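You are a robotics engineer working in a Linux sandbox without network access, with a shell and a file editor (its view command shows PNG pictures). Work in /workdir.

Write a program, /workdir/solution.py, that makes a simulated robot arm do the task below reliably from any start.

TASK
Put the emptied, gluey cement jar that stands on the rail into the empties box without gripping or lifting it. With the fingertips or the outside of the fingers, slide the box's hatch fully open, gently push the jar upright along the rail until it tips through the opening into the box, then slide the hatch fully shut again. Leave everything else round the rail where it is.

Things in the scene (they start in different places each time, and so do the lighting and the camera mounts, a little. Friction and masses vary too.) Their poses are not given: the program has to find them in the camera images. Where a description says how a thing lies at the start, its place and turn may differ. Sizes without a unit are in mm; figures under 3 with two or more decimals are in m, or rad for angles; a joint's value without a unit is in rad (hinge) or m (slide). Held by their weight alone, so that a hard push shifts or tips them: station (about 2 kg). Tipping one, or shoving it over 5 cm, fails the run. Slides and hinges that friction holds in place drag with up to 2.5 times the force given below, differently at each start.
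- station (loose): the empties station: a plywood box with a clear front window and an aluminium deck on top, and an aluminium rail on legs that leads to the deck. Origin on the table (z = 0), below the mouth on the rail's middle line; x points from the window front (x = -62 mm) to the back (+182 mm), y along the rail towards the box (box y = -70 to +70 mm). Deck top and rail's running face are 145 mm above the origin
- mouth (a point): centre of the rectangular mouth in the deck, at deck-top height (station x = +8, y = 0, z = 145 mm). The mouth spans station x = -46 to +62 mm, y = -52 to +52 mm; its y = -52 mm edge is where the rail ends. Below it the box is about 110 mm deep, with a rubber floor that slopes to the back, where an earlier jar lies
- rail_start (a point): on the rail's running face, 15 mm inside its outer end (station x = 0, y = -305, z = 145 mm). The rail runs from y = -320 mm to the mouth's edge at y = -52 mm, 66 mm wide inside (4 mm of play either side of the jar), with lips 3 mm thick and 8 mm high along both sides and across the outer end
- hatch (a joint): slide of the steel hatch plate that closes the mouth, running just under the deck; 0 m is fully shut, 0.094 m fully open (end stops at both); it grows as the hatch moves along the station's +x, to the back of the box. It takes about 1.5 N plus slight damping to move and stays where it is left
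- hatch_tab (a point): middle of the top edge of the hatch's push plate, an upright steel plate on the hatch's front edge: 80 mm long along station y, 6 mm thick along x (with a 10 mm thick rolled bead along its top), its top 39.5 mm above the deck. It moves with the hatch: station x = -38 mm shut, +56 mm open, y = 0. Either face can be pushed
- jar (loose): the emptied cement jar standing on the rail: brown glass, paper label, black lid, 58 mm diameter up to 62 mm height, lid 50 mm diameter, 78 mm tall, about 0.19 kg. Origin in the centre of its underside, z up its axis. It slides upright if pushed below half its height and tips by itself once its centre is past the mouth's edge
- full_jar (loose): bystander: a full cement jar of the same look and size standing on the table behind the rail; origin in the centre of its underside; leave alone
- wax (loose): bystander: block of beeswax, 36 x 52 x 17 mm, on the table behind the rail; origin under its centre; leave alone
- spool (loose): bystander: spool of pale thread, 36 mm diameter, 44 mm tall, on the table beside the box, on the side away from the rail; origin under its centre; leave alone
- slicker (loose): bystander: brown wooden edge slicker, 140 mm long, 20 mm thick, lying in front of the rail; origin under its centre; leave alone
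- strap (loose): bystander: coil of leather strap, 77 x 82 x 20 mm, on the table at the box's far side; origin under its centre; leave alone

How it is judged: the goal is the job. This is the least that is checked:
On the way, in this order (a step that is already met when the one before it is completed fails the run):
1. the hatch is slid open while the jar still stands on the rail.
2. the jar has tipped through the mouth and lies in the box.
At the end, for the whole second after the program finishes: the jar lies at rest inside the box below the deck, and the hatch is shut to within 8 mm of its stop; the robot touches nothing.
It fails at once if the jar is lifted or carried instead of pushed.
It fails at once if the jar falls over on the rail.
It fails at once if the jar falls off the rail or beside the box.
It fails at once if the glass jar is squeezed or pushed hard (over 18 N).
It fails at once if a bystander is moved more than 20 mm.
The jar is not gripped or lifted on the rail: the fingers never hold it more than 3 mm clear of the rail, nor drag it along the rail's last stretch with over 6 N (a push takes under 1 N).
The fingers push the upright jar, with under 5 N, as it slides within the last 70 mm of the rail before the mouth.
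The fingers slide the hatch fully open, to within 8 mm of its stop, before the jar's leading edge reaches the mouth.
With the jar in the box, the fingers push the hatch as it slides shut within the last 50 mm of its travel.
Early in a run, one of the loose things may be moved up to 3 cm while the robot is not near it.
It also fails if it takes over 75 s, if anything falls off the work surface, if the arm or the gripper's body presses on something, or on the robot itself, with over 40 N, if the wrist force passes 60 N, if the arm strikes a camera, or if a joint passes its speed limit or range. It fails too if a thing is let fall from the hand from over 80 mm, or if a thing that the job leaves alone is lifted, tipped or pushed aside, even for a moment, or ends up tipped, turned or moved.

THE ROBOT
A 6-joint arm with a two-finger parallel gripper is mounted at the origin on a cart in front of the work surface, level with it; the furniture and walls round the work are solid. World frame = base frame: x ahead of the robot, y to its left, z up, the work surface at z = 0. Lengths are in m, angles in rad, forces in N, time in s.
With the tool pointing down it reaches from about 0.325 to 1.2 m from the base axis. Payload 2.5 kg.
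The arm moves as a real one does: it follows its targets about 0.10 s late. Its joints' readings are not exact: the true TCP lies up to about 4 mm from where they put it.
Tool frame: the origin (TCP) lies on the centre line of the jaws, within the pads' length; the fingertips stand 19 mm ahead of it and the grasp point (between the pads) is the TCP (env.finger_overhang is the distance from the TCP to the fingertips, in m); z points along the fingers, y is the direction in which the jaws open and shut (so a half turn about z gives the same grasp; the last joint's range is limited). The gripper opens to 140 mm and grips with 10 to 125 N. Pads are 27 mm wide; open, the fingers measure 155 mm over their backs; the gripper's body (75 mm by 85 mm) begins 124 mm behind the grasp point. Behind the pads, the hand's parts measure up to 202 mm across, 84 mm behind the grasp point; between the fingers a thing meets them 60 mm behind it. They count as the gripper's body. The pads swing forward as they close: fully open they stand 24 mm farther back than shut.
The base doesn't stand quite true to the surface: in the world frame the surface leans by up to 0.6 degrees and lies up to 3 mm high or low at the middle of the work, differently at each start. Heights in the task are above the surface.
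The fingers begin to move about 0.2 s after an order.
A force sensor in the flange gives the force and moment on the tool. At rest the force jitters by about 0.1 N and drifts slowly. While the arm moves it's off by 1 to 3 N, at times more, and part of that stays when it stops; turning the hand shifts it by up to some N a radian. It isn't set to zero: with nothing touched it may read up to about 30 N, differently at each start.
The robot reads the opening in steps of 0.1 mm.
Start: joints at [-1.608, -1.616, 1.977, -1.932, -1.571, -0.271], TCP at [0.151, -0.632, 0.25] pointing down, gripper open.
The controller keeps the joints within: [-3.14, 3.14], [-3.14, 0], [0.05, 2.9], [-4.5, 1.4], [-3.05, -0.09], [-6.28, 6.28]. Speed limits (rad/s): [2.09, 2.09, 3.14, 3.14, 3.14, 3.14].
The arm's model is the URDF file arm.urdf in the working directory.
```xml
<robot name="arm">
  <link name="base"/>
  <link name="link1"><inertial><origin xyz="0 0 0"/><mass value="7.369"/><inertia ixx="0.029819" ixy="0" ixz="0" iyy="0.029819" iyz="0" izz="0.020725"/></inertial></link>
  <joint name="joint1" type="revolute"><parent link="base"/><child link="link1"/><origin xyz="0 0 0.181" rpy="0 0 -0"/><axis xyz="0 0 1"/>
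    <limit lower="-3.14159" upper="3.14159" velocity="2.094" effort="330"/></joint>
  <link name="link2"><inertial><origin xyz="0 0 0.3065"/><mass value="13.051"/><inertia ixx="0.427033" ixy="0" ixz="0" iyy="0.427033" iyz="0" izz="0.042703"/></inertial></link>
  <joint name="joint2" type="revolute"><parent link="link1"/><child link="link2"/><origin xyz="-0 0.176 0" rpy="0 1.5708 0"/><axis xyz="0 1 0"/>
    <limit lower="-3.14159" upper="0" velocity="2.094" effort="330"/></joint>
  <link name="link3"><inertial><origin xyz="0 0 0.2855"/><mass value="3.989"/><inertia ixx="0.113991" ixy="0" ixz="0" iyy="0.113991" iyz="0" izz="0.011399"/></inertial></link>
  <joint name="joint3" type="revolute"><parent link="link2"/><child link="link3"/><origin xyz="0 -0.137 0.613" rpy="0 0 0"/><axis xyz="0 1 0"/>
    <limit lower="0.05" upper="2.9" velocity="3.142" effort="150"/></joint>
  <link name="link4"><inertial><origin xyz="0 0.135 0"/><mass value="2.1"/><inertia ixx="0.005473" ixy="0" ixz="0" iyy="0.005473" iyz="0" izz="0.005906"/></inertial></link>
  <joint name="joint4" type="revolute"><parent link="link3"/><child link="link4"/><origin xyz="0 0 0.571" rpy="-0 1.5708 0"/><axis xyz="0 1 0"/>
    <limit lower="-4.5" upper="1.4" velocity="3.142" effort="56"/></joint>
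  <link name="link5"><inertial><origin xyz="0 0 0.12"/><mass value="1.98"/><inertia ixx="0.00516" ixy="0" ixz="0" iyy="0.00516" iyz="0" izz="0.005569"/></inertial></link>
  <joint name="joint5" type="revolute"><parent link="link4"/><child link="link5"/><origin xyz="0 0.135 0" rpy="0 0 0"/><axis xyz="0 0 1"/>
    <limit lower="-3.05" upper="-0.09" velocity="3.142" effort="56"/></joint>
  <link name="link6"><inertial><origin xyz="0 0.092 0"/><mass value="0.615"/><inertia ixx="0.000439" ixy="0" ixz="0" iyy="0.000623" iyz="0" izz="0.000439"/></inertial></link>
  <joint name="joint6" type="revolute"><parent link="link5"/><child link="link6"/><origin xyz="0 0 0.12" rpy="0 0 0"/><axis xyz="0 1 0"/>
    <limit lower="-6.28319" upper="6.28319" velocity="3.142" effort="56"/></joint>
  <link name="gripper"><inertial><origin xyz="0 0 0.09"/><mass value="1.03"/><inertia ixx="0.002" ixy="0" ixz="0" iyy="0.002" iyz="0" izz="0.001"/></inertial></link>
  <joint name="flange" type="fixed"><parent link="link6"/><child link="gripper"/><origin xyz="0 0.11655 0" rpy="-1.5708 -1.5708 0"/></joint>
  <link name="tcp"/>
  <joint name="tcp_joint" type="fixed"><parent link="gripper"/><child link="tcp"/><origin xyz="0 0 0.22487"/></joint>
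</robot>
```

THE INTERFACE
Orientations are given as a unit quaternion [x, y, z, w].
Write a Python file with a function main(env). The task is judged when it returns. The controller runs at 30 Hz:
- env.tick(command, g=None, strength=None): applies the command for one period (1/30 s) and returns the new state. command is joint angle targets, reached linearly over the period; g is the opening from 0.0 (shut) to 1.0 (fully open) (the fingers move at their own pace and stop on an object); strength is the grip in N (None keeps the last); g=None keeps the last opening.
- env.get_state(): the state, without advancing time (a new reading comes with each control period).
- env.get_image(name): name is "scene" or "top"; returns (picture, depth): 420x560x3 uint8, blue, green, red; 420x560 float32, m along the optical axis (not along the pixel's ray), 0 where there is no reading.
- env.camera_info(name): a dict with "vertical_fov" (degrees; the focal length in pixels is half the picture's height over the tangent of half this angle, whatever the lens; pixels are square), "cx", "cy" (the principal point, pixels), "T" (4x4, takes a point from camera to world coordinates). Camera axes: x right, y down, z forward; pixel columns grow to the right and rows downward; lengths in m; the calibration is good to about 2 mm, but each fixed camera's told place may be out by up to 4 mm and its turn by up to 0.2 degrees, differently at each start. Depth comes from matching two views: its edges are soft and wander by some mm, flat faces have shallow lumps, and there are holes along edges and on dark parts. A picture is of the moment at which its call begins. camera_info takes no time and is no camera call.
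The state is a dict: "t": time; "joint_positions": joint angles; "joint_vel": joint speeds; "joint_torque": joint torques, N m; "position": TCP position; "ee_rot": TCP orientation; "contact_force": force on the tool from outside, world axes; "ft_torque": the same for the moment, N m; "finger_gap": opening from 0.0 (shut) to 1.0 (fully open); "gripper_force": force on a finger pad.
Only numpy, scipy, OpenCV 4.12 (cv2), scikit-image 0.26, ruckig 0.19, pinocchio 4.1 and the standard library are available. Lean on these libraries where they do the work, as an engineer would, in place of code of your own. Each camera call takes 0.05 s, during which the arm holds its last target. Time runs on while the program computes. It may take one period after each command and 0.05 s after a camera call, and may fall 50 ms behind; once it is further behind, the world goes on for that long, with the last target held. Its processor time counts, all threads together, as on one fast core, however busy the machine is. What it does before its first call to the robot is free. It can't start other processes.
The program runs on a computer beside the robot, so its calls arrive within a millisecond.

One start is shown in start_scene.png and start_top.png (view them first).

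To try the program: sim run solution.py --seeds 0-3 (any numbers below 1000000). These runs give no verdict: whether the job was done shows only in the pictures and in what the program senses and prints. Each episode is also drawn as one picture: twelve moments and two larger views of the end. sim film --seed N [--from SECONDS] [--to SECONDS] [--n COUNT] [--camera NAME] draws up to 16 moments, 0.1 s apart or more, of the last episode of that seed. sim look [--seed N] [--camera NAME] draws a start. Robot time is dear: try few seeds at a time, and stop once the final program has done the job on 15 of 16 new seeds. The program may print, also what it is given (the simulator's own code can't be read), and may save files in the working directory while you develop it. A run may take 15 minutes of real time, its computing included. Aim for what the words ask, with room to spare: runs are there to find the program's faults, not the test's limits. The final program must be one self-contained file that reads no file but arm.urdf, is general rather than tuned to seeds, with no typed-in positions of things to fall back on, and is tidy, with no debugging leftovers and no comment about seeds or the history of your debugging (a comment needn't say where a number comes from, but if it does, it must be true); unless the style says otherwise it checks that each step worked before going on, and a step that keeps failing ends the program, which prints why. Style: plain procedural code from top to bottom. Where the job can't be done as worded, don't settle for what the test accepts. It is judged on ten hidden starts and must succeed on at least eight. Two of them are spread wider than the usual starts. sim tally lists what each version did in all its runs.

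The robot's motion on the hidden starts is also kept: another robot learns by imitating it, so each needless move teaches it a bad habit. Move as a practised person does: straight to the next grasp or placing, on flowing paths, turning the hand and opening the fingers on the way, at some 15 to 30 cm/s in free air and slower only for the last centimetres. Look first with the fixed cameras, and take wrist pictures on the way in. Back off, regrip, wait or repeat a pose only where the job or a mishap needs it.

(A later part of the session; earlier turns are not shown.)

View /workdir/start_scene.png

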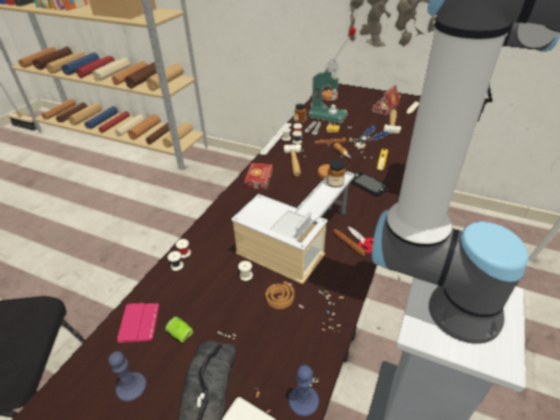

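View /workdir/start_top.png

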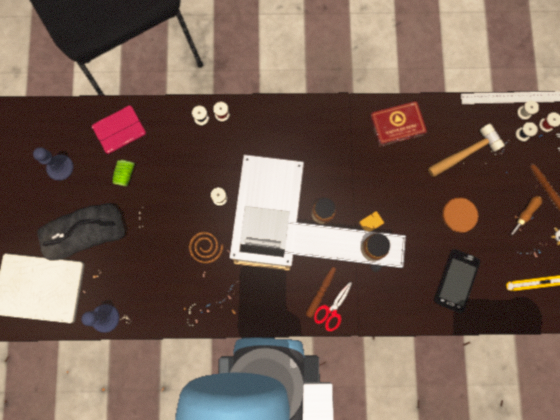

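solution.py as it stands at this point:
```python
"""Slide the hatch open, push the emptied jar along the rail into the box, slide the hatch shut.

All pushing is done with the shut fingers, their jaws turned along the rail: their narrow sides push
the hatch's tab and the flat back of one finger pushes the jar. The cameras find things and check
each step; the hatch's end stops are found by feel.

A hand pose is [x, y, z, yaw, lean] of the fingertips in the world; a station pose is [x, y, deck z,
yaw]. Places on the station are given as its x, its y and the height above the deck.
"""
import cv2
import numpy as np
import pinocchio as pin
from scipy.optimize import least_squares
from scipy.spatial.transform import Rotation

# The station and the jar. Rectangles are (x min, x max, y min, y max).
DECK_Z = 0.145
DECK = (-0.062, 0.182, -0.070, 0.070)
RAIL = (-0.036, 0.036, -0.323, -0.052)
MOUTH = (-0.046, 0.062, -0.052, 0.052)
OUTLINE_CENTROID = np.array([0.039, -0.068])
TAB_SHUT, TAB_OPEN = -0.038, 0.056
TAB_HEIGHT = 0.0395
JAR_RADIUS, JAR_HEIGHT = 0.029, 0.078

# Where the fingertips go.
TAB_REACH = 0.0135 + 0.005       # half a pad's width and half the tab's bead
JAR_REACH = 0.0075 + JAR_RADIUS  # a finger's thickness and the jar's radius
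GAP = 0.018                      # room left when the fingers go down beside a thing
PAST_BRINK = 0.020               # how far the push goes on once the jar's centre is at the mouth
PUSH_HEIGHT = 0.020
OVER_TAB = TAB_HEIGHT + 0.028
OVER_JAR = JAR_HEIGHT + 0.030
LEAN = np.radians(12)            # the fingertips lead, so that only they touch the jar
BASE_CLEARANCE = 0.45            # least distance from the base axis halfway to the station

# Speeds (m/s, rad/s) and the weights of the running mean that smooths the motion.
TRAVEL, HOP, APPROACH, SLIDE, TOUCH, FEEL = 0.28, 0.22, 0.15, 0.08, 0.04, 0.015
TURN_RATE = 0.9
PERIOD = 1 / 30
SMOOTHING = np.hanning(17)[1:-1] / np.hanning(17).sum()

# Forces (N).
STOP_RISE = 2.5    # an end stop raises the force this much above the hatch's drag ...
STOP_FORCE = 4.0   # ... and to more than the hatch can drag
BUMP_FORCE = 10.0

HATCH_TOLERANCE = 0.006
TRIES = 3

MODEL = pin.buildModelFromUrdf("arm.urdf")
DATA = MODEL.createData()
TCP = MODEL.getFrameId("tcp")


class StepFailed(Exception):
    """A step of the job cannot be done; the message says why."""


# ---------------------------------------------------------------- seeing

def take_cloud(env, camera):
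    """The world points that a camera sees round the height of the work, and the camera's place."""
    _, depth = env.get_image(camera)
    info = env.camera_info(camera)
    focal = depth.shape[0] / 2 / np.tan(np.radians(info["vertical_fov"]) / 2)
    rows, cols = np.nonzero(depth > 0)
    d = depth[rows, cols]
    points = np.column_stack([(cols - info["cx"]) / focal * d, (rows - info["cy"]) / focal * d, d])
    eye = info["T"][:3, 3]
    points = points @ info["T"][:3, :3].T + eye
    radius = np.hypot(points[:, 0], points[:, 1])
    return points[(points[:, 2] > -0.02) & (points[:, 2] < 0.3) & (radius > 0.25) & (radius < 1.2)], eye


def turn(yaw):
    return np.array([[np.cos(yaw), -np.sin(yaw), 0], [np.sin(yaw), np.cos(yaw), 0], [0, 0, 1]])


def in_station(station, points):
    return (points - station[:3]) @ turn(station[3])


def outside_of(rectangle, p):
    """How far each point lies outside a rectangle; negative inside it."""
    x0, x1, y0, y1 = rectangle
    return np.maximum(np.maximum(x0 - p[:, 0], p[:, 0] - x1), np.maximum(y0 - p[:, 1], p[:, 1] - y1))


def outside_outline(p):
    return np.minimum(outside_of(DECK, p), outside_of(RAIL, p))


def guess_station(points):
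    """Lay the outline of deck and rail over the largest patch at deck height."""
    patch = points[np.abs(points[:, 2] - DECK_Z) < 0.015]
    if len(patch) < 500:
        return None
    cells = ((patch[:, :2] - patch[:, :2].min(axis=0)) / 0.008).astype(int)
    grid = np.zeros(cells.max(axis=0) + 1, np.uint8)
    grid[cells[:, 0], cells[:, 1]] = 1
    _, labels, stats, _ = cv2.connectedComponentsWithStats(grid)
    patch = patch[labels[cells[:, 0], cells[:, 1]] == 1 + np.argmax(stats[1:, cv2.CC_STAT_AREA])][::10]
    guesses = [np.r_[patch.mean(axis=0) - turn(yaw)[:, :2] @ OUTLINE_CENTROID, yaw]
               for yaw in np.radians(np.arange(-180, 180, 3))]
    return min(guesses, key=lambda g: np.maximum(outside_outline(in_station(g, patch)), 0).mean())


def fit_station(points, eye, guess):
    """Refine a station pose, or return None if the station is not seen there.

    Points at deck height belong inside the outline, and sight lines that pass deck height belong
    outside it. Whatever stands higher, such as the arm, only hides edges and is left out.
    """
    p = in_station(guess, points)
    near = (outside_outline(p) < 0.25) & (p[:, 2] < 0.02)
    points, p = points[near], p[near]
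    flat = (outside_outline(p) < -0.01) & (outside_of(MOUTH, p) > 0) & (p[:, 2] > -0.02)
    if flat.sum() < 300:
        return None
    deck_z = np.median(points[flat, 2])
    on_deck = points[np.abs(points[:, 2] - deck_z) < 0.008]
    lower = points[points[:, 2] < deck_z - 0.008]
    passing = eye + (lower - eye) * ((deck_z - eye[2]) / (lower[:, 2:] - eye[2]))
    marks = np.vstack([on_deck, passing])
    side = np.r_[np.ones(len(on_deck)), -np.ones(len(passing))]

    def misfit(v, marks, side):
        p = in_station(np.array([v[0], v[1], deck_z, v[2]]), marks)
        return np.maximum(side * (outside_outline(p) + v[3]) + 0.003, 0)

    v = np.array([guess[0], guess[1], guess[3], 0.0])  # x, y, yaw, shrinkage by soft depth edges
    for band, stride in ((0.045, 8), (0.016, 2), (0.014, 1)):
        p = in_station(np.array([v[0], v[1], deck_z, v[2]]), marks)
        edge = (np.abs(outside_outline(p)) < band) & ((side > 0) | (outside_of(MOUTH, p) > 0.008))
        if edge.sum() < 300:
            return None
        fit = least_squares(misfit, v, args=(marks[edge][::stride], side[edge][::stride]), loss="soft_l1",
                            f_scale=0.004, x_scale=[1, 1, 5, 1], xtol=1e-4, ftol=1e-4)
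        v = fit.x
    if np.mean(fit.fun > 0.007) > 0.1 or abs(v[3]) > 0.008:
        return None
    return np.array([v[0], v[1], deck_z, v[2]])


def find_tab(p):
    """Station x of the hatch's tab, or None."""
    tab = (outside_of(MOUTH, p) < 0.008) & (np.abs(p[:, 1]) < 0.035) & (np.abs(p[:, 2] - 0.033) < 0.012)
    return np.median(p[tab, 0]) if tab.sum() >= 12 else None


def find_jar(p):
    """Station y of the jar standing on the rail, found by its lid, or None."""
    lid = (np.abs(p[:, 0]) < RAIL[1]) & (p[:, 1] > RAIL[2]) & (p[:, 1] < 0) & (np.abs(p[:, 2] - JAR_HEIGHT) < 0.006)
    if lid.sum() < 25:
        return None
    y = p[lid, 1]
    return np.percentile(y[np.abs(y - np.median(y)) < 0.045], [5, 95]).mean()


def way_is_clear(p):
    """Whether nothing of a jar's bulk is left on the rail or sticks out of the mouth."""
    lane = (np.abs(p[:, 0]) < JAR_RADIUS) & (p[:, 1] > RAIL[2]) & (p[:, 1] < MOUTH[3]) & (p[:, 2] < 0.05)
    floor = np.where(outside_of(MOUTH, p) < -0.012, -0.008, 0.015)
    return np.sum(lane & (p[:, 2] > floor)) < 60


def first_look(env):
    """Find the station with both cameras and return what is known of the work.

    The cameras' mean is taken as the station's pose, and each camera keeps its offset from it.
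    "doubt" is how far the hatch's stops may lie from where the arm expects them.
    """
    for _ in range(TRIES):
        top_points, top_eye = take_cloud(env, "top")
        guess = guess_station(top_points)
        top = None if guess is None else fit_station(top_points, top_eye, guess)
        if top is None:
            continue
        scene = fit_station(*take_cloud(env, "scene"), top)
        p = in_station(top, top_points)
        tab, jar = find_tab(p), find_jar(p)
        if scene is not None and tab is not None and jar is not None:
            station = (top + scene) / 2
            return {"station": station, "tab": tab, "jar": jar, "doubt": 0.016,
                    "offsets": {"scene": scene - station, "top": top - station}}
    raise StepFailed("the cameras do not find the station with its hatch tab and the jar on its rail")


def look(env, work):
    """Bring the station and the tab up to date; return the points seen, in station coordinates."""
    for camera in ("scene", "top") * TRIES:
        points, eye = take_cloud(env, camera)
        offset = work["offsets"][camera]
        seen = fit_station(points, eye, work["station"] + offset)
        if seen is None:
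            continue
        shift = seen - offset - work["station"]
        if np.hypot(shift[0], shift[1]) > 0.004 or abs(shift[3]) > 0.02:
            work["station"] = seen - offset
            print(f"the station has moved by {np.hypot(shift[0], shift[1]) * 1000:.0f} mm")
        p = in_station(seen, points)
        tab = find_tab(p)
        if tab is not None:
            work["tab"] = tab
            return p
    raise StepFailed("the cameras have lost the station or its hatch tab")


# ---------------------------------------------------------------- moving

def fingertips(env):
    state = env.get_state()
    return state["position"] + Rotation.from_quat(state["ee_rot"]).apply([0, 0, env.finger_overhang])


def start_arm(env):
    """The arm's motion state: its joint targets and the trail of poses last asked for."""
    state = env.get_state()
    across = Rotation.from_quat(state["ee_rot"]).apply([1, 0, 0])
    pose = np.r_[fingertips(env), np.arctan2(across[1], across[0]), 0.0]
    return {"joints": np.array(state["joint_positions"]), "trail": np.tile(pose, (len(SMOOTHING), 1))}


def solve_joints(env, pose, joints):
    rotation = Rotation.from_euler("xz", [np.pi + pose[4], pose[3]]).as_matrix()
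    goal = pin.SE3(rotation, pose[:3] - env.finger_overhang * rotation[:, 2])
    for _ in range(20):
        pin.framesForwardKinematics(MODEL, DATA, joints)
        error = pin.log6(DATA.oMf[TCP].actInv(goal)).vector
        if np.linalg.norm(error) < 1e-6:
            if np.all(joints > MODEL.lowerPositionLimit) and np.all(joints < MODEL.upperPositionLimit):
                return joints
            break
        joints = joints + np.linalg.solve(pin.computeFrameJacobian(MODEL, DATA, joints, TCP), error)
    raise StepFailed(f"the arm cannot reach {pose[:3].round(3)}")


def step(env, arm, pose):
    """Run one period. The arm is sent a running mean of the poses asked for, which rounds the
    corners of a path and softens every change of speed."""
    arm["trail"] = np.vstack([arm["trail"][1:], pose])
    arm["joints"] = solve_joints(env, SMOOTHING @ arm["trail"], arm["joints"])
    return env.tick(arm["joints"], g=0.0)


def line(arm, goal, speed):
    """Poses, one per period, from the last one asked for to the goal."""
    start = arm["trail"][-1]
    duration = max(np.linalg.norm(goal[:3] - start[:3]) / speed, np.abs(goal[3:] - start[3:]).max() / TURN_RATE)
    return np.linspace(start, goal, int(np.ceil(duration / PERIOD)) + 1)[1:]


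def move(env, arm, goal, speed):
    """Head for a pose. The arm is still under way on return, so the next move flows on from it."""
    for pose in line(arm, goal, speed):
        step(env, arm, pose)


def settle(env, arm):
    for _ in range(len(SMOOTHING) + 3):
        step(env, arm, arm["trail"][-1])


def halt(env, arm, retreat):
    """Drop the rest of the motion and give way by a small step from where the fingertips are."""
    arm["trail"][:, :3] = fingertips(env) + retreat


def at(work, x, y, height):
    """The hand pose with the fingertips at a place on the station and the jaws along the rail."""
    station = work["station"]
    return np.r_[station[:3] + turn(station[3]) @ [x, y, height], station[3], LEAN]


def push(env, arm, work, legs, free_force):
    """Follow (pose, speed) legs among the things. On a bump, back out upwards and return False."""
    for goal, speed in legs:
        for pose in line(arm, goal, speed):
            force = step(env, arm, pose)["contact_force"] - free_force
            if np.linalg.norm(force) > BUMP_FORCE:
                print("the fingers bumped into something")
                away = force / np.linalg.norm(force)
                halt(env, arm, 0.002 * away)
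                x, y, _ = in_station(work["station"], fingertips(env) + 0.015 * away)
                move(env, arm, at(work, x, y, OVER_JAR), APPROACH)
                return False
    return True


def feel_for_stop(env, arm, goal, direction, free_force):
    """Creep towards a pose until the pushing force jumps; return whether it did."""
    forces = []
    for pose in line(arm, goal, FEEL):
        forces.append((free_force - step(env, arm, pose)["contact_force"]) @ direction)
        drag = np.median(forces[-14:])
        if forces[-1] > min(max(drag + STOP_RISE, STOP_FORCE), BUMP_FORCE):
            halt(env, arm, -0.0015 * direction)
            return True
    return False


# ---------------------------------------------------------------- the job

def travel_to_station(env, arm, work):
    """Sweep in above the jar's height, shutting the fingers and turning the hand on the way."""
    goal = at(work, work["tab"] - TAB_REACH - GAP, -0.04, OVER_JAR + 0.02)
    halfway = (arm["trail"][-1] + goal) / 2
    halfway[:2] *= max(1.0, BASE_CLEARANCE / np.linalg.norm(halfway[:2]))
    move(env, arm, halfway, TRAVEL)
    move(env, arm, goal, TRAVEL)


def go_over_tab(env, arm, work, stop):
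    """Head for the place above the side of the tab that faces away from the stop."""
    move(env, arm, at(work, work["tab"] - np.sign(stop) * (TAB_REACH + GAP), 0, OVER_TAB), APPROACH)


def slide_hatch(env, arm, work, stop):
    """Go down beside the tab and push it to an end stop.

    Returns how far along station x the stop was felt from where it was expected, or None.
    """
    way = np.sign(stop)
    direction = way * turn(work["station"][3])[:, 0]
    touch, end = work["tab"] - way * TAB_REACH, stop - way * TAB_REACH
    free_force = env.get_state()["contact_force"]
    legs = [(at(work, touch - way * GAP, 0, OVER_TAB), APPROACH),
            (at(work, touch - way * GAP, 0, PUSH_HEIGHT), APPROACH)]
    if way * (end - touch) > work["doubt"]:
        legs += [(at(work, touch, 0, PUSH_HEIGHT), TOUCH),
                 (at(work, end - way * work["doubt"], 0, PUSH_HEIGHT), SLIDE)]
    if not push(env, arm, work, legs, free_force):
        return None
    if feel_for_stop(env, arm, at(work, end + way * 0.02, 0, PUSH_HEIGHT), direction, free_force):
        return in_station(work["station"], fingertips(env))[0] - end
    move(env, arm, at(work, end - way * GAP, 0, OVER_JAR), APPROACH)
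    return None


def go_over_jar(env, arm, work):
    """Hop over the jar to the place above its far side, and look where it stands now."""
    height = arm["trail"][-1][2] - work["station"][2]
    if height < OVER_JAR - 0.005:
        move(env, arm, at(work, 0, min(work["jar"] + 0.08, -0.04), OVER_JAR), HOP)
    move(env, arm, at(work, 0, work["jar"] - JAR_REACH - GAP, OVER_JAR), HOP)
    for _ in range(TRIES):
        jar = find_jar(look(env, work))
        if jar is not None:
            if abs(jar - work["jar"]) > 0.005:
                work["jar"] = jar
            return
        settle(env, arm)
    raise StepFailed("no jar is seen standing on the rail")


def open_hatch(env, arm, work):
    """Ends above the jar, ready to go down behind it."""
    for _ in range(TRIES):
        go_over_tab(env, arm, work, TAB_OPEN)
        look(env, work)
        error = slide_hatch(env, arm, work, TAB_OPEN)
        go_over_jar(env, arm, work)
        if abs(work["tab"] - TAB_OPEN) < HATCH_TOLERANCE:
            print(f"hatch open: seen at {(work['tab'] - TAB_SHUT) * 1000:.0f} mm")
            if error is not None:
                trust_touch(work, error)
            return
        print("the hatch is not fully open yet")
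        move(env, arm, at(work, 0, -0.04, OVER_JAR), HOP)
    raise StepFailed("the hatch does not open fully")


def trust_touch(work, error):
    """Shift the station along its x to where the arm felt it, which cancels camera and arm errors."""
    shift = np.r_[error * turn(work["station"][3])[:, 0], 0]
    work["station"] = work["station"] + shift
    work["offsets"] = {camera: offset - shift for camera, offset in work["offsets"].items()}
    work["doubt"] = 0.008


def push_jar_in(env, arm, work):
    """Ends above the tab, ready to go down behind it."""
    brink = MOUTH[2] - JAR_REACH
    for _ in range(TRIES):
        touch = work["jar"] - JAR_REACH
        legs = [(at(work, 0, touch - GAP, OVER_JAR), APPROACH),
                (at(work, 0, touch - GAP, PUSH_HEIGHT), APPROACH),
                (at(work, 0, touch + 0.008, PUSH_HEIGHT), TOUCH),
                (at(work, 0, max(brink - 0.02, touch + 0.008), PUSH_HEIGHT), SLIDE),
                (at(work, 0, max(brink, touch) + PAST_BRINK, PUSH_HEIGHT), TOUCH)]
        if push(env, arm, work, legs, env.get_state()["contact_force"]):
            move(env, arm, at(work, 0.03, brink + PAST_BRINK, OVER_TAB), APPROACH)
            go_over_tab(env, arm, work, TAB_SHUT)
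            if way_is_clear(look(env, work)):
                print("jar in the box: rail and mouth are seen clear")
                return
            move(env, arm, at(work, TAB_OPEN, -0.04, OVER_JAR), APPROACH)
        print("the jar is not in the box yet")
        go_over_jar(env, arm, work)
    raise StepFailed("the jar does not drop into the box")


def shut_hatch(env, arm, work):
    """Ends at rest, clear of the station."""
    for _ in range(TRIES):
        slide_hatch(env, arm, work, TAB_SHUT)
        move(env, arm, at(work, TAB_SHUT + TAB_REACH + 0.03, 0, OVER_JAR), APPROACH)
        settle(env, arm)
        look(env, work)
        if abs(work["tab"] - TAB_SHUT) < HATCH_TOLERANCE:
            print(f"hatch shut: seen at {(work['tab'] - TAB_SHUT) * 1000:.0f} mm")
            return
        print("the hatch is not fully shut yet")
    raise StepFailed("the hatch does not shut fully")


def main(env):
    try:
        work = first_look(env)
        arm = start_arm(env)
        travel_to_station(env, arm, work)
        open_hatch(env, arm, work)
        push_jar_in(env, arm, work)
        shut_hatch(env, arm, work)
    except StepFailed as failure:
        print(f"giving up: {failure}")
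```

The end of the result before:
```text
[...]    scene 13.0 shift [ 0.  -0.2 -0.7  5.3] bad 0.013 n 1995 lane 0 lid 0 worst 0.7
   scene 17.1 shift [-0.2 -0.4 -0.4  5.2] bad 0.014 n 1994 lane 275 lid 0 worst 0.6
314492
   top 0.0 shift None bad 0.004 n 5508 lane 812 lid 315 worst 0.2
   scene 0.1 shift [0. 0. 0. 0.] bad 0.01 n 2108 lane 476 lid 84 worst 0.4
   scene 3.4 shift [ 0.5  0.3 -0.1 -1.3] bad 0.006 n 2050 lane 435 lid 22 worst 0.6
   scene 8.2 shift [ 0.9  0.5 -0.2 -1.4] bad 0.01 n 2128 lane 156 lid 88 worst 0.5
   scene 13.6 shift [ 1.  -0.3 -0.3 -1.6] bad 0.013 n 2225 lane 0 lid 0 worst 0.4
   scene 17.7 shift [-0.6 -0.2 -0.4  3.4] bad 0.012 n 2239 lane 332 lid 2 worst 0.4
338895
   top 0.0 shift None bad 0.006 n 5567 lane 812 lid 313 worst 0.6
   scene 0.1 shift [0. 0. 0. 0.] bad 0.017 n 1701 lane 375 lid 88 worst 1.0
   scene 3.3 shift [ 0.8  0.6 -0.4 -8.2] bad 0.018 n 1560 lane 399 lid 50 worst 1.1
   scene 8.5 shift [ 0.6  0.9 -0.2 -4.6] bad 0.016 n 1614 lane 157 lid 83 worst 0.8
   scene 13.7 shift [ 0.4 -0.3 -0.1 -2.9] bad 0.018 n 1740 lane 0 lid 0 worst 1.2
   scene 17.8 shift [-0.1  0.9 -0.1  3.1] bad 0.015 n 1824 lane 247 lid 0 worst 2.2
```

```bash
cd /workdir; python3 - <<'E'
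s=open('solution.py').read()
s=s.replace("GAP = 0.018 ","GAP = 0.022 ").replace("STOP_FORCE = 4.0 ","STOP_FORCE = 4.5 ")
s=s.replace('''            if abs(jar - work["jar"]) > 0.005:
                work["jar"] = jar
            return
''','''            # The fingers hide part of the lid, which makes the jar seem nearer the box than it is.
            if not -0.003 < jar - work["jar"] < 0.010:
                work["jar"] = jar
            return
''')
s=s.replace('''            if way_is_clear(look(env, work)):
                print(''','''            clear = way_is_clear(look(env, work))
            if not clear:
                settle(env, arm)
                clear = way_is_clear(look(env, work))
            if clear:
                print(''')
open('solution.py','w').write(s)
E
cat > faultA.py <<'E'
# stale first look: as if the station and the jar had been moved by 3 cm
import sys; sys.path.insert(0,'/workdir')
import numpy as np, solution, dev
f=solution.first_look
def g(env):
    w=f(env); w['station']=w['station']+[0.022,-0.02,0,0.05]; w['jar']+=0.03; return w
solution.first_look=g
main=dev.main
E
cat > faultB.py <<'E'
# every step falls short the first time
import sys; sys.path.insert(0,'/workdir')
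import numpy as np, solution as s, dev
fl=s.first_look
def g(env):
    w=fl(env); w['jar']-=0.03; return w
s.first_look=g
n={'feel':0,'push':0}
ff=s.feel_for_stop
def feel(env,arm,*a):
    n['feel']+=1
    if n['feel'] in (1,3): s.settle(env,arm); s.halt(env,arm,-0.0015*a[1]); return True
    return ff(env,arm,*a)
s.feel_for_stop=feel
pp=s.push
def push(env,arm,work,legs,f):
    if len(legs)==5:
        n['push']+=1
        if n['push']==1: legs=legs[:4]; r=pp(env,arm,work,legs,f); s.settle(env,arm); p=arm['trail'][-1].copy(); p[:3]+=s.turn(p[3])@[0,-.02,.09]; s.move(env,arm,p,.15); p=p.copy(); p[:3]+=s.turn(p[3])@[.08,0,0]; s.move(env,arm,p,.15); s.go_over_tab(env,arm,work,s.TAB_SHUT); print('clear?',s.way_is_clear(s.look(env,work))); s.move(env,arm,s.at(work,s.TAB_OPEN,-.04,s.OVER_JAR),.15); return False
    return pp(env,arm,work,legs,f)
s.push=push
main=dev.main
E
(sim run faultA.py --seeds 5; sim run faultB.py --seeds 6) | sed 's/np.float64//g'
```

```text
seed 5: ran (19.12 s, 0.05 s of it while the program computed)
  peaks (forces smoothed over 0.04 s; joint_speed as a share of its limit): {'wrist_N': 6.6, 'joint_speed': 0.3}
  printed:
       0.15 find_tab ((-20.2), 115)
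       0.15 find_jar -225.9
       0.15 first_look (array([512. ,  25.6, 142.8,  -1.3]), array([-2.1, -1.9, -3.1, -6.2]))
    the station has moved by 29 mm
       3.2 find_tab ((-21.0), 87)
       6.67 slide_hatch 2.0
       8.05 find_tab ((55.3), 89)
       8.05 find_jar -225.7
    hatch open: seen at 93 mm
       13.57 find_tab ((56.4), 90)
       13.57 way_is_clear 0
    jar in the box: rail and mouth are seen clear
       16.53 slide_hatch -0.7
       17.82 find_tab ((-37.4), 94)
    hatch shut: seen at 1 mm
    tag 304621
seed 5 drawn, picture: /workdir/pics/film_10_5.png
1 run
seed 6: ran (32.92 s, 0.1 s of it while the program computed)
  peaks (forces smoothed over 0.04 s; joint_speed as a share of its limit): {'wrist_N': 7.79, 'joint_speed': 0.33}
  printed:
       0.15 find_tab ((-34.6), 118)
       0.15 find_jar -202.6
       0.15 first_look (array([482.2,  98.4, 149.7,   9.3]), array([-1.1, -2.4, -1. , -2.5]))
       3.4 find_tab ((-35.7), 83)
       5.9 slide_hatch -16.5
       7.42 find_tab ((35.3), 102)
       7.42 find_jar -199.6
    the hatch is not fully open yet
       9.03 find_tab ((35.1), 101)
       11.6 slide_hatch 2.2
       12.98 find_tab ((54.6), 97)
       12.98 find_jar -199.5
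    hatch open: seen at 93 mm
       18.67 find_tab ((55.8), 96)
       18.67 way_is_clear 202
    clear? False
    the jar is not in the box yet
       20.22 find_tab ((54.7), 96)
       20.22 find_jar -64.1
       24.23 find_tab ((55.1), 99)
       24.23 way_is_clear 0
    jar in the box: rail and mouth are seen clear
       26.83 slide_hatch 8.5
       28.08 find_tab ((-29.8), 80)
    the hatch is not fully shut yet
       30.28 slide_hatch -1.2
       31.57 find_tab ((-38.1), 87)
    hatch shut: seen at -0 mm
    tag 323338
seed 6 drawn, picture: /workdir/pics/film_11_6.png
1 run
```

```bash
cd /workdir; python3 - <<'E'
s=open('solution.py').read()
s=s.replace("# The fingers hide part of the lid, which makes the jar seem nearer the box than it is.","# The fingers may hide part of the lid, which makes the jar seem a little nearer the box.")
s=s.replace('''    lid = (np.abs(p[:, 0]) < RAIL[1]) & (p[:, 1] > RAIL[2]) & (p[:, 1] < 0) & (np.abs(p[:, 2] - JAR_HEIGHT) < 0.006)
''','''    over_rail = (np.abs(p[:, 0]) < RAIL[1]) & (p[:, 1] > RAIL[2]) & (p[:, 1] < 0)
    lid = over_rail & (np.abs(p[:, 2] - JAR_HEIGHT) < 0.006)
''')
a=s.index('def trust_touch'); b=s.index('def push_jar_in'); blk=s[a:b]; s=s[:a]+s[b:]
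s=s.replace('def open_hatch',blk+'def open_hatch')
s=s.replace('"""Ends above the jar, ready','"""Slide the hatch open and check it. Ends above the jar, ready').replace('"""Ends above the tab, ready','"""Push the jar over the mouth\'s edge and check it. Ends above the tab, ready').replace('"""Ends at rest,','"""Slide the hatch shut and check it. Ends at rest,')
open('solution.py','w').write(s)
E
cat solution.py; sim run solution.py --seeds 100-107
```

```text
"""Slide the hatch open, push the emptied jar along the rail into the box, slide the hatch shut.

All pushing is done with the shut fingers, their jaws turned along the rail: their narrow sides push
the hatch's tab and the flat back of one finger pushes the jar. The cameras find things and check
each step; the hatch's end stops are found by feel.

A hand pose is [x, y, z, yaw, lean] of the fingertips in the world; a station pose is [x, y, deck z,
yaw]. Places on the station are given as its x, its y and the height above the deck.
"""
import cv2
import numpy as np
import pinocchio as pin
from scipy.optimize import least_squares
from scipy.spatial.transform import Rotation

# The station and the jar. Rectangles are (x min, x max, y min, y max).
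DECK_Z = 0.145
DECK = (-0.062, 0.182, -0.070, 0.070)
RAIL = (-0.036, 0.036, -0.323, -0.052)
MOUTH = (-0.046, 0.062, -0.052, 0.052)
OUTLINE_CENTROID = np.array([0.039, -0.068])
TAB_SHUT, TAB_OPEN = -0.038, 0.056
TAB_HEIGHT = 0.0395
JAR_RADIUS, JAR_HEIGHT = 0.029, 0.078

# Where the fingertips go.
TAB_REACH = 0.0135 + 0.005       # half a pad's width and half the tab's bead
JAR_REACH = 0.0075 + JAR_RADIUS  # a finger's thickness and the jar's radius
GAP = 0.022                      # room left when the fingers go down beside a thing
PAST_BRINK = 0.020               # how far the push goes on once the jar's centre is at the mouth
PUSH_HEIGHT = 0.020
OVER_TAB = TAB_HEIGHT + 0.028
OVER_JAR = JAR_HEIGHT + 0.030
LEAN = np.radians(12)            # the fingertips lead, so that only they touch the jar
BASE_CLEARANCE = 0.45            # least distance from the base axis halfway to the station

# Speeds (m/s, rad/s) and the weights of the running mean that smooths the motion.
TRAVEL, HOP, APPROACH, SLIDE, TOUCH, FEEL = 0.28, 0.22, 0.15, 0.08, 0.04, 0.015
TURN_RATE = 0.9
PERIOD = 1 / 30
SMOOTHING = np.hanning(17)[1:-1] / np.hanning(17).sum()

# Forces (N).
STOP_RISE = 2.5    # an end stop raises the force this much above the hatch's drag ...
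STOP_FORCE = 4.5   # ... and to more than the hatch can drag
BUMP_FORCE = 10.0

HATCH_TOLERANCE = 0.006
TRIES = 3

MODEL = pin.buildModelFromUrdf("arm.urdf")
DATA = MODEL.createData()
TCP = MODEL.getFrameId("tcp")


class StepFailed(Exception):
    """A step of the job cannot be done; the message says why."""


# ---------------------------------------------------------------- seeing

def take_cloud(env, camera):
    """The world points that a camera sees round the height of the work, and the camera's place."""
    _, depth = env.get_image(camera)
    info = env.camera_info(camera)
    focal = depth.shape[0] / 2 / np.tan(np.radians(info["vertical_fov"]) / 2)
    rows, cols = np.nonzero(depth > 0)
    d = depth[rows, cols]
    points = np.column_stack([(cols - info["cx"]) / focal * d, (rows - info["cy"]) / focal * d, d])
    eye = info["T"][:3, 3]
    points = points @ info["T"][:3, :3].T + eye
    radius = np.hypot(points[:, 0], points[:, 1])
    return points[(points[:, 2] > -0.02) & (points[:, 2] < 0.3) & (radius > 0.25) & (radius < 1.2)], eye


def turn(yaw):
    return np.array([[np.cos(yaw), -np.sin(yaw), 0], [np.sin(yaw), np.cos(yaw), 0], [0, 0, 1]])


def in_station(station, points):
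    return (points - station[:3]) @ turn(station[3])


def outside_of(rectangle, p):
    """How far each point lies outside a rectangle; negative inside it."""
    x0, x1, y0, y1 = rectangle
    return np.maximum(np.maximum(x0 - p[:, 0], p[:, 0] - x1), np.maximum(y0 - p[:, 1], p[:, 1] - y1))


def outside_outline(p):
    return np.minimum(outside_of(DECK, p), outside_of(RAIL, p))


def guess_station(points):
    """Lay the outline of deck and rail over the largest patch at deck height."""
    patch = points[np.abs(points[:, 2] - DECK_Z) < 0.015]
    if len(patch) < 500:
        return None
    cells = ((patch[:, :2] - patch[:, :2].min(axis=0)) / 0.008).astype(int)
    grid = np.zeros(cells.max(axis=0) + 1, np.uint8)
    grid[cells[:, 0], cells[:, 1]] = 1
    _, labels, stats, _ = cv2.connectedComponentsWithStats(grid)
    patch = patch[labels[cells[:, 0], cells[:, 1]] == 1 + np.argmax(stats[1:, cv2.CC_STAT_AREA])][::10]
    guesses = [np.r_[patch.mean(axis=0) - turn(yaw)[:, :2] @ OUTLINE_CENTROID, yaw]
               for yaw in np.radians(np.arange(-180, 180, 3))]
    return min(guesses, key=lambda g: np.maximum(outside_outline(in_station(g, patch)), 0).mean())


def fit_station(points, eye, guess):
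    """Refine a station pose, or return None if the station is not seen there.

    Points at deck height belong inside the outline, and sight lines that pass deck height belong
    outside it. Whatever stands higher, such as the arm, only hides edges and is left out.
    """
    p = in_station(guess, points)
    near = (outside_outline(p) < 0.25) & (p[:, 2] < 0.02)
    points, p = points[near], p[near]
    flat = (outside_outline(p) < -0.01) & (outside_of(MOUTH, p) > 0) & (p[:, 2] > -0.02)
    if flat.sum() < 300:
        return None
    deck_z = np.median(points[flat, 2])
    on_deck = points[np.abs(points[:, 2] - deck_z) < 0.008]
    lower = points[points[:, 2] < deck_z - 0.008]
    passing = eye + (lower - eye) * ((deck_z - eye[2]) / (lower[:, 2:] - eye[2]))
    marks = np.vstack([on_deck, passing])
    side = np.r_[np.ones(len(on_deck)), -np.ones(len(passing))]

    def misfit(v, marks, side):
        p = in_station(np.array([v[0], v[1], deck_z, v[2]]), marks)
        return np.maximum(side * (outside_outline(p) + v[3]) + 0.003, 0)

    v = np.array([guess[0], guess[1], guess[3], 0.0])  # x, y, yaw, shrinkage by soft depth edges
    for band, stride in ((0.045, 8), (0.016, 2), (0.014, 1)):
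        p = in_station(np.array([v[0], v[1], deck_z, v[2]]), marks)
        edge = (np.abs(outside_outline(p)) < band) & ((side > 0) | (outside_of(MOUTH, p) > 0.008))
        if edge.sum() < 300:
            return None
        fit = least_squares(misfit, v, args=(marks[edge][::stride], side[edge][::stride]), loss="soft_l1",
                            f_scale=0.004, x_scale=[1, 1, 5, 1], xtol=1e-4, ftol=1e-4)
        v = fit.x
    if np.mean(fit.fun > 0.007) > 0.1 or abs(v[3]) > 0.008:
        return None
    return np.array([v[0], v[1], deck_z, v[2]])


def find_tab(p):
    """Station x of the hatch's tab, or None."""
    tab = (outside_of(MOUTH, p) < 0.008) & (np.abs(p[:, 1]) < 0.035) & (np.abs(p[:, 2] - 0.033) < 0.012)
    return np.median(p[tab, 0]) if tab.sum() >= 12 else None


def find_jar(p):
    """Station y of the jar standing on the rail, found by its lid, or None."""
    over_rail = (np.abs(p[:, 0]) < RAIL[1]) & (p[:, 1] > RAIL[2]) & (p[:, 1] < 0)
    lid = over_rail & (np.abs(p[:, 2] - JAR_HEIGHT) < 0.006)
    if lid.sum() < 25:
        return None
    y = p[lid, 1]
    return np.percentile(y[np.abs(y - np.median(y)) < 0.045], [5, 95]).mean()


def way_is_clear(p):
    """Whether nothing of a jar's bulk is left on the rail or sticks out of the mouth."""
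    lane = (np.abs(p[:, 0]) < JAR_RADIUS) & (p[:, 1] > RAIL[2]) & (p[:, 1] < MOUTH[3]) & (p[:, 2] < 0.05)
    floor = np.where(outside_of(MOUTH, p) < -0.012, -0.008, 0.015)
    return np.sum(lane & (p[:, 2] > floor)) < 60


def first_look(env):
    """Find the station with both cameras and return what is known of the work.

    The cameras' mean is taken as the station's pose, and each camera keeps its offset from it.
    "doubt" is how far the hatch's stops may lie from where the arm expects them.
    """
    for _ in range(TRIES):
        top_points, top_eye = take_cloud(env, "top")
        guess = guess_station(top_points)
        top = None if guess is None else fit_station(top_points, top_eye, guess)
        if top is None:
            continue
        scene = fit_station(*take_cloud(env, "scene"), top)
        p = in_station(top, top_points)
        tab, jar = find_tab(p), find_jar(p)
        if scene is not None and tab is not None and jar is not None:
            station = (top + scene) / 2
            return {"station": station, "tab": tab, "jar": jar, "doubt": 0.016,
                    "offsets": {"scene": scene - station, "top": top - station}}
    raise StepFailed("the cameras do not find the station with its hatch tab and the jar on its rail")


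def look(env, work):
    """Bring the station and the tab up to date; return the points seen, in station coordinates."""
    for camera in ("scene", "top") * TRIES:
        points, eye = take_cloud(env, camera)
        offset = work["offsets"][camera]
        seen = fit_station(points, eye, work["station"] + offset)
        if seen is None:
            continue
        shift = seen - offset - work["station"]
        if np.hypot(shift[0], shift[1]) > 0.004 or abs(shift[3]) > 0.02:
            work["station"] = seen - offset
            print(f"the station has moved by {np.hypot(shift[0], shift[1]) * 1000:.0f} mm")
        p = in_station(seen, points)
        tab = find_tab(p)
        if tab is not None:
            work["tab"] = tab
            return p
    raise StepFailed("the cameras have lost the station or its hatch tab")


# ---------------------------------------------------------------- moving

def fingertips(env):
    state = env.get_state()
    return state["position"] + Rotation.from_quat(state["ee_rot"]).apply([0, 0, env.finger_overhang])


def start_arm(env):
    """The arm's motion state: its joint targets and the trail of poses last asked for."""
    state = env.get_state()
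    across = Rotation.from_quat(state["ee_rot"]).apply([1, 0, 0])
    pose = np.r_[fingertips(env), np.arctan2(across[1], across[0]), 0.0]
    return {"joints": np.array(state["joint_positions"]), "trail": np.tile(pose, (len(SMOOTHING), 1))}


def solve_joints(env, pose, joints):
    rotation = Rotation.from_euler("xz", [np.pi + pose[4], pose[3]]).as_matrix()
    goal = pin.SE3(rotation, pose[:3] - env.finger_overhang * rotation[:, 2])
    for _ in range(20):
        pin.framesForwardKinematics(MODEL, DATA, joints)
        error = pin.log6(DATA.oMf[TCP].actInv(goal)).vector
        if np.linalg.norm(error) < 1e-6:
            if np.all(joints > MODEL.lowerPositionLimit) and np.all(joints < MODEL.upperPositionLimit):
                return joints
            break
        joints = joints + np.linalg.solve(pin.computeFrameJacobian(MODEL, DATA, joints, TCP), error)
    raise StepFailed(f"the arm cannot reach {pose[:3].round(3)}")


def step(env, arm, pose):
    """Run one period. The arm is sent a running mean of the poses asked for, which rounds the
    corners of a path and softens every change of speed."""
    arm["trail"] = np.vstack([arm["trail"][1:], pose])
    arm["joints"] = solve_joints(env, SMOOTHING @ arm["trail"], arm["joints"])
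    return env.tick(arm["joints"], g=0.0)


def line(arm, goal, speed):
    """Poses, one per period, from the last one asked for to the goal."""
    start = arm["trail"][-1]
    duration = max(np.linalg.norm(goal[:3] - start[:3]) / speed, np.abs(goal[3:] - start[3:]).max() / TURN_RATE)
    return np.linspace(start, goal, int(np.ceil(duration / PERIOD)) + 1)[1:]


def move(env, arm, goal, speed):
    """Head for a pose. The arm is still under way on return, so the next move flows on from it."""
    for pose in line(arm, goal, speed):
        step(env, arm, pose)


def settle(env, arm):
    for _ in range(len(SMOOTHING) + 3):
        step(env, arm, arm["trail"][-1])


def halt(env, arm, retreat):
    """Drop the rest of the motion and give way by a small step from where the fingertips are."""
    arm["trail"][:, :3] = fingertips(env) + retreat


def at(work, x, y, height):
    """The hand pose with the fingertips at a place on the station and the jaws along the rail."""
    station = work["station"]
    return np.r_[station[:3] + turn(station[3]) @ [x, y, height], station[3], LEAN]


def push(env, arm, work, legs, free_force):
    """Follow (pose, speed) legs among the things. On a bump, back out upwards and return False."""
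    for goal, speed in legs:
        for pose in line(arm, goal, speed):
            force = step(env, arm, pose)["contact_force"] - free_force
            if np.linalg.norm(force) > BUMP_FORCE:
                print("the fingers bumped into something")
                away = force / np.linalg.norm(force)
                halt(env, arm, 0.002 * away)
                x, y, _ = in_station(work["station"], fingertips(env) + 0.015 * away)
                move(env, arm, at(work, x, y, OVER_JAR), APPROACH)
                return False
    return True


def feel_for_stop(env, arm, goal, direction, free_force):
    """Creep towards a pose until the pushing force jumps; return whether it did."""
    forces = []
    for pose in line(arm, goal, FEEL):
        forces.append((free_force - step(env, arm, pose)["contact_force"]) @ direction)
        drag = np.median(forces[-14:])
        if forces[-1] > min(max(drag + STOP_RISE, STOP_FORCE), BUMP_FORCE):
            halt(env, arm, -0.0015 * direction)
            return True
    return False


# ---------------------------------------------------------------- the job

def travel_to_station(env, arm, work):
    """Sweep in above the jar's height, shutting the fingers and turning the hand on the way."""
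    goal = at(work, work["tab"] - TAB_REACH - GAP, -0.04, OVER_JAR + 0.02)
    halfway = (arm["trail"][-1] + goal) / 2
    halfway[:2] *= max(1.0, BASE_CLEARANCE / np.linalg.norm(halfway[:2]))
    move(env, arm, halfway, TRAVEL)
    move(env, arm, goal, TRAVEL)


def go_over_tab(env, arm, work, stop):
    """Head for the place above the side of the tab that faces away from the stop."""
    move(env, arm, at(work, work["tab"] - np.sign(stop) * (TAB_REACH + GAP), 0, OVER_TAB), APPROACH)


def slide_hatch(env, arm, work, stop):
    """Go down beside the tab and push it to an end stop.

    Returns how far along station x the stop was felt from where it was expected, or None.
    """
    way = np.sign(stop)
    direction = way * turn(work["station"][3])[:, 0]
    touch, end = work["tab"] - way * TAB_REACH, stop - way * TAB_REACH
    free_force = env.get_state()["contact_force"]
    legs = [(at(work, touch - way * GAP, 0, OVER_TAB), APPROACH),
            (at(work, touch - way * GAP, 0, PUSH_HEIGHT), APPROACH)]
    if way * (end - touch) > work["doubt"]:
        legs += [(at(work, touch, 0, PUSH_HEIGHT), TOUCH),
                 (at(work, end - way * work["doubt"], 0, PUSH_HEIGHT), SLIDE)]
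    if not push(env, arm, work, legs, free_force):
        return None
    if feel_for_stop(env, arm, at(work, end + way * 0.02, 0, PUSH_HEIGHT), direction, free_force):
        return in_station(work["station"], fingertips(env))[0] - end
    move(env, arm, at(work, end - way * GAP, 0, OVER_JAR), APPROACH)
    return None


def go_over_jar(env, arm, work):
    """Hop over the jar to the place above its far side, and look where it stands now."""
    height = arm["trail"][-1][2] - work["station"][2]
    if height < OVER_JAR - 0.005:
        move(env, arm, at(work, 0, min(work["jar"] + 0.08, -0.04), OVER_JAR), HOP)
    move(env, arm, at(work, 0, work["jar"] - JAR_REACH - GAP, OVER_JAR), HOP)
    for _ in range(TRIES):
        jar = find_jar(look(env, work))
        if jar is not None:
            # The fingers may hide part of the lid, which makes the jar seem a little nearer the box.
            if not -0.003 < jar - work["jar"] < 0.010:
                work["jar"] = jar
            return
        settle(env, arm)
    raise StepFailed("no jar is seen standing on the rail")


def trust_touch(work, error):
    """Shift the station along its x to where the arm felt it, which cancels camera and arm errors."""
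    shift = np.r_[error * turn(work["station"][3])[:, 0], 0]
    work["station"] = work["station"] + shift
    work["offsets"] = {camera: offset - shift for camera, offset in work["offsets"].items()}
    work["doubt"] = 0.008


def open_hatch(env, arm, work):
    """Slide the hatch open and check it. Ends above the jar, ready to go down behind it."""
    for _ in range(TRIES):
        go_over_tab(env, arm, work, TAB_OPEN)
        look(env, work)
        error = slide_hatch(env, arm, work, TAB_OPEN)
        go_over_jar(env, arm, work)
        if abs(work["tab"] - TAB_OPEN) < HATCH_TOLERANCE:
            print(f"hatch open: seen at {(work['tab'] - TAB_SHUT) * 1000:.0f} mm")
            if error is not None:
                trust_touch(work, error)
            return
        print("the hatch is not fully open yet")
        move(env, arm, at(work, 0, -0.04, OVER_JAR), HOP)
    raise StepFailed("the hatch does not open fully")


def push_jar_in(env, arm, work):
    """Push the jar over the mouth's edge and check it. Ends above the tab, ready to go down behind it."""
    brink = MOUTH[2] - JAR_REACH
    for _ in range(TRIES):
        touch = work["jar"] - JAR_REACH
        legs = [(at(work, 0, touch - GAP, OVER_JAR), APPROACH),
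                (at(work, 0, touch - GAP, PUSH_HEIGHT), APPROACH),
                (at(work, 0, touch + 0.008, PUSH_HEIGHT), TOUCH),
                (at(work, 0, max(brink - 0.02, touch + 0.008), PUSH_HEIGHT), SLIDE),
                (at(work, 0, max(brink, touch) + PAST_BRINK, PUSH_HEIGHT), TOUCH)]
        if push(env, arm, work, legs, env.get_state()["contact_force"]):
            move(env, arm, at(work, 0.03, brink + PAST_BRINK, OVER_TAB), APPROACH)
            go_over_tab(env, arm, work, TAB_SHUT)
            clear = way_is_clear(look(env, work))
            if not clear:
                settle(env, arm)
                clear = way_is_clear(look(env, work))
            if clear:
                print("jar in the box: rail and mouth are seen clear")
                return
            move(env, arm, at(work, TAB_OPEN, -0.04, OVER_JAR), APPROACH)
        print("the jar is not in the box yet")
        go_over_jar(env, arm, work)
    raise StepFailed("the jar does not drop into the box")


def shut_hatch(env, arm, work):
    """Slide the hatch shut and check it. Ends at rest, clear of the station."""
    for _ in range(TRIES):
        slide_hatch(env, arm, work, TAB_SHUT)
        move(env, arm, at(work, TAB_SHUT + TAB_REACH + 0.03, 0, OVER_JAR), APPROACH)
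        settle(env, arm)
        look(env, work)
        if abs(work["tab"] - TAB_SHUT) < HATCH_TOLERANCE:
            print(f"hatch shut: seen at {(work['tab'] - TAB_SHUT) * 1000:.0f} mm")
            return
        print("the hatch is not fully shut yet")
    raise StepFailed("the hatch does not shut fully")


def main(env):
    try:
        work = first_look(env)
        arm = start_arm(env)
        travel_to_station(env, arm, work)
        open_hatch(env, arm, work)
        push_jar_in(env, arm, work)
        shut_hatch(env, arm, work)
    except StepFailed as failure:
        print(f"giving up: {failure}")
seed 100: ran (19.16 s, 0.06 s of it while the program computed)
  peaks (forces smoothed over 0.04 s; joint_speed as a share of its limit): {'wrist_N': 7.33, 'joint_speed': 0.31}
  printed:
    the station has moved by 4 mm
    hatch open: seen at 93 mm
    jar in the box: rail and mouth are seen clear
    hatch shut: seen at -2 mm
seed 101: ran (18.39 s, 0.06 s of it while the program computed)
  peaks (forces smoothed over 0.04 s; joint_speed as a share of its limit): {'wrist_N': 7.33, 'joint_speed': 0.29}
  printed:
    hatch open: seen at 92 mm
    jar in the box: rail and mouth are seen clear
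    hatch shut: seen at -2 mm
seed 102: ran (19.06 s, 0.06 s of it while the program computed)
  peaks (forces smoothed over 0.04 s; joint_speed as a share of its limit): {'wrist_N': 6.47, 'joint_speed': 0.31}
  printed:
    hatch open: seen at 95 mm
    jar in the box: rail and mouth are seen clear
    hatch shut: seen at -0 mm
seed 103: ran (19.1 s, 0.07 s of it while the program computed)
  peaks (forces smoothed over 0.04 s; joint_speed as a share of its limit): {'wrist_N': 7.2, 'joint_speed': 0.31}
  printed:
    hatch open: seen at 90 mm
    jar in the box: rail and mouth are seen clear
    hatch shut: seen at -0 mm
seed 104: ran (18.82 s, 0.05 s of it while the program computed)
  peaks (forces smoothed over 0.04 s; joint_speed as a share of its limit): {'wrist_N': 7.32, 'joint_speed': 0.25}
  printed:
    hatch open: seen at 95 mm
    jar in the box: rail and mouth are seen clear
    hatch shut: seen at 0 mm
seed 105: ran (19.7 s, 0.07 s of it while the program computed)
  peaks (forces smoothed over 0.04 s; joint_speed as a share of its limit): {'wrist_N': 5.76, 'joint_speed': 0.3}
  printed:
    hatch open: seen at 94 mm
    jar in the box: rail and mouth are seen clear
    hatch shut: seen at -1 mm
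seed 106: ran (19.32 s, 0.06 s of it while the program computed)
  peaks (forces smoothed over 0.04 s; joint_speed as a share of its limit): {'wrist_N': 7.55, 'joint_speed': 0.3}
  printed:
    hatch open: seen at 92 mm
    jar in the box: rail and mouth are seen clear
    hatch shut: seen at -3 mm
seed 107: ran (19.32 s, 0.05 s of it while the program computed)
  peaks (forces smoothed over 0.04 s; joint_speed as a share of its limit): {'wrist_N': 6.12, 'joint_speed': 0.32}
  printed:
    hatch open: seen at 93 mm
    jar in the box: rail and mouth are seen clear
    hatch shut: seen at -0 mm
seed 100 drawn, picture: /workdir/pics/film_19_100.png
seed 101 drawn, picture: /workdir/pics/film_19_101.png
seed 102 drawn, picture: /workdir/pics/film_19_102.png
seed 103 drawn, picture: /workdir/pics/film_19_103.png
seed 104 drawn, picture: /workdir/pics/film_19_104.png
seed 105 drawn, picture: /workdir/pics/film_19_105.png
seed 106 drawn, picture: /workdir/pics/film_19_106.png
seed 107 drawn, picture: /workdir/pics/film_19_107.png
8 run
```

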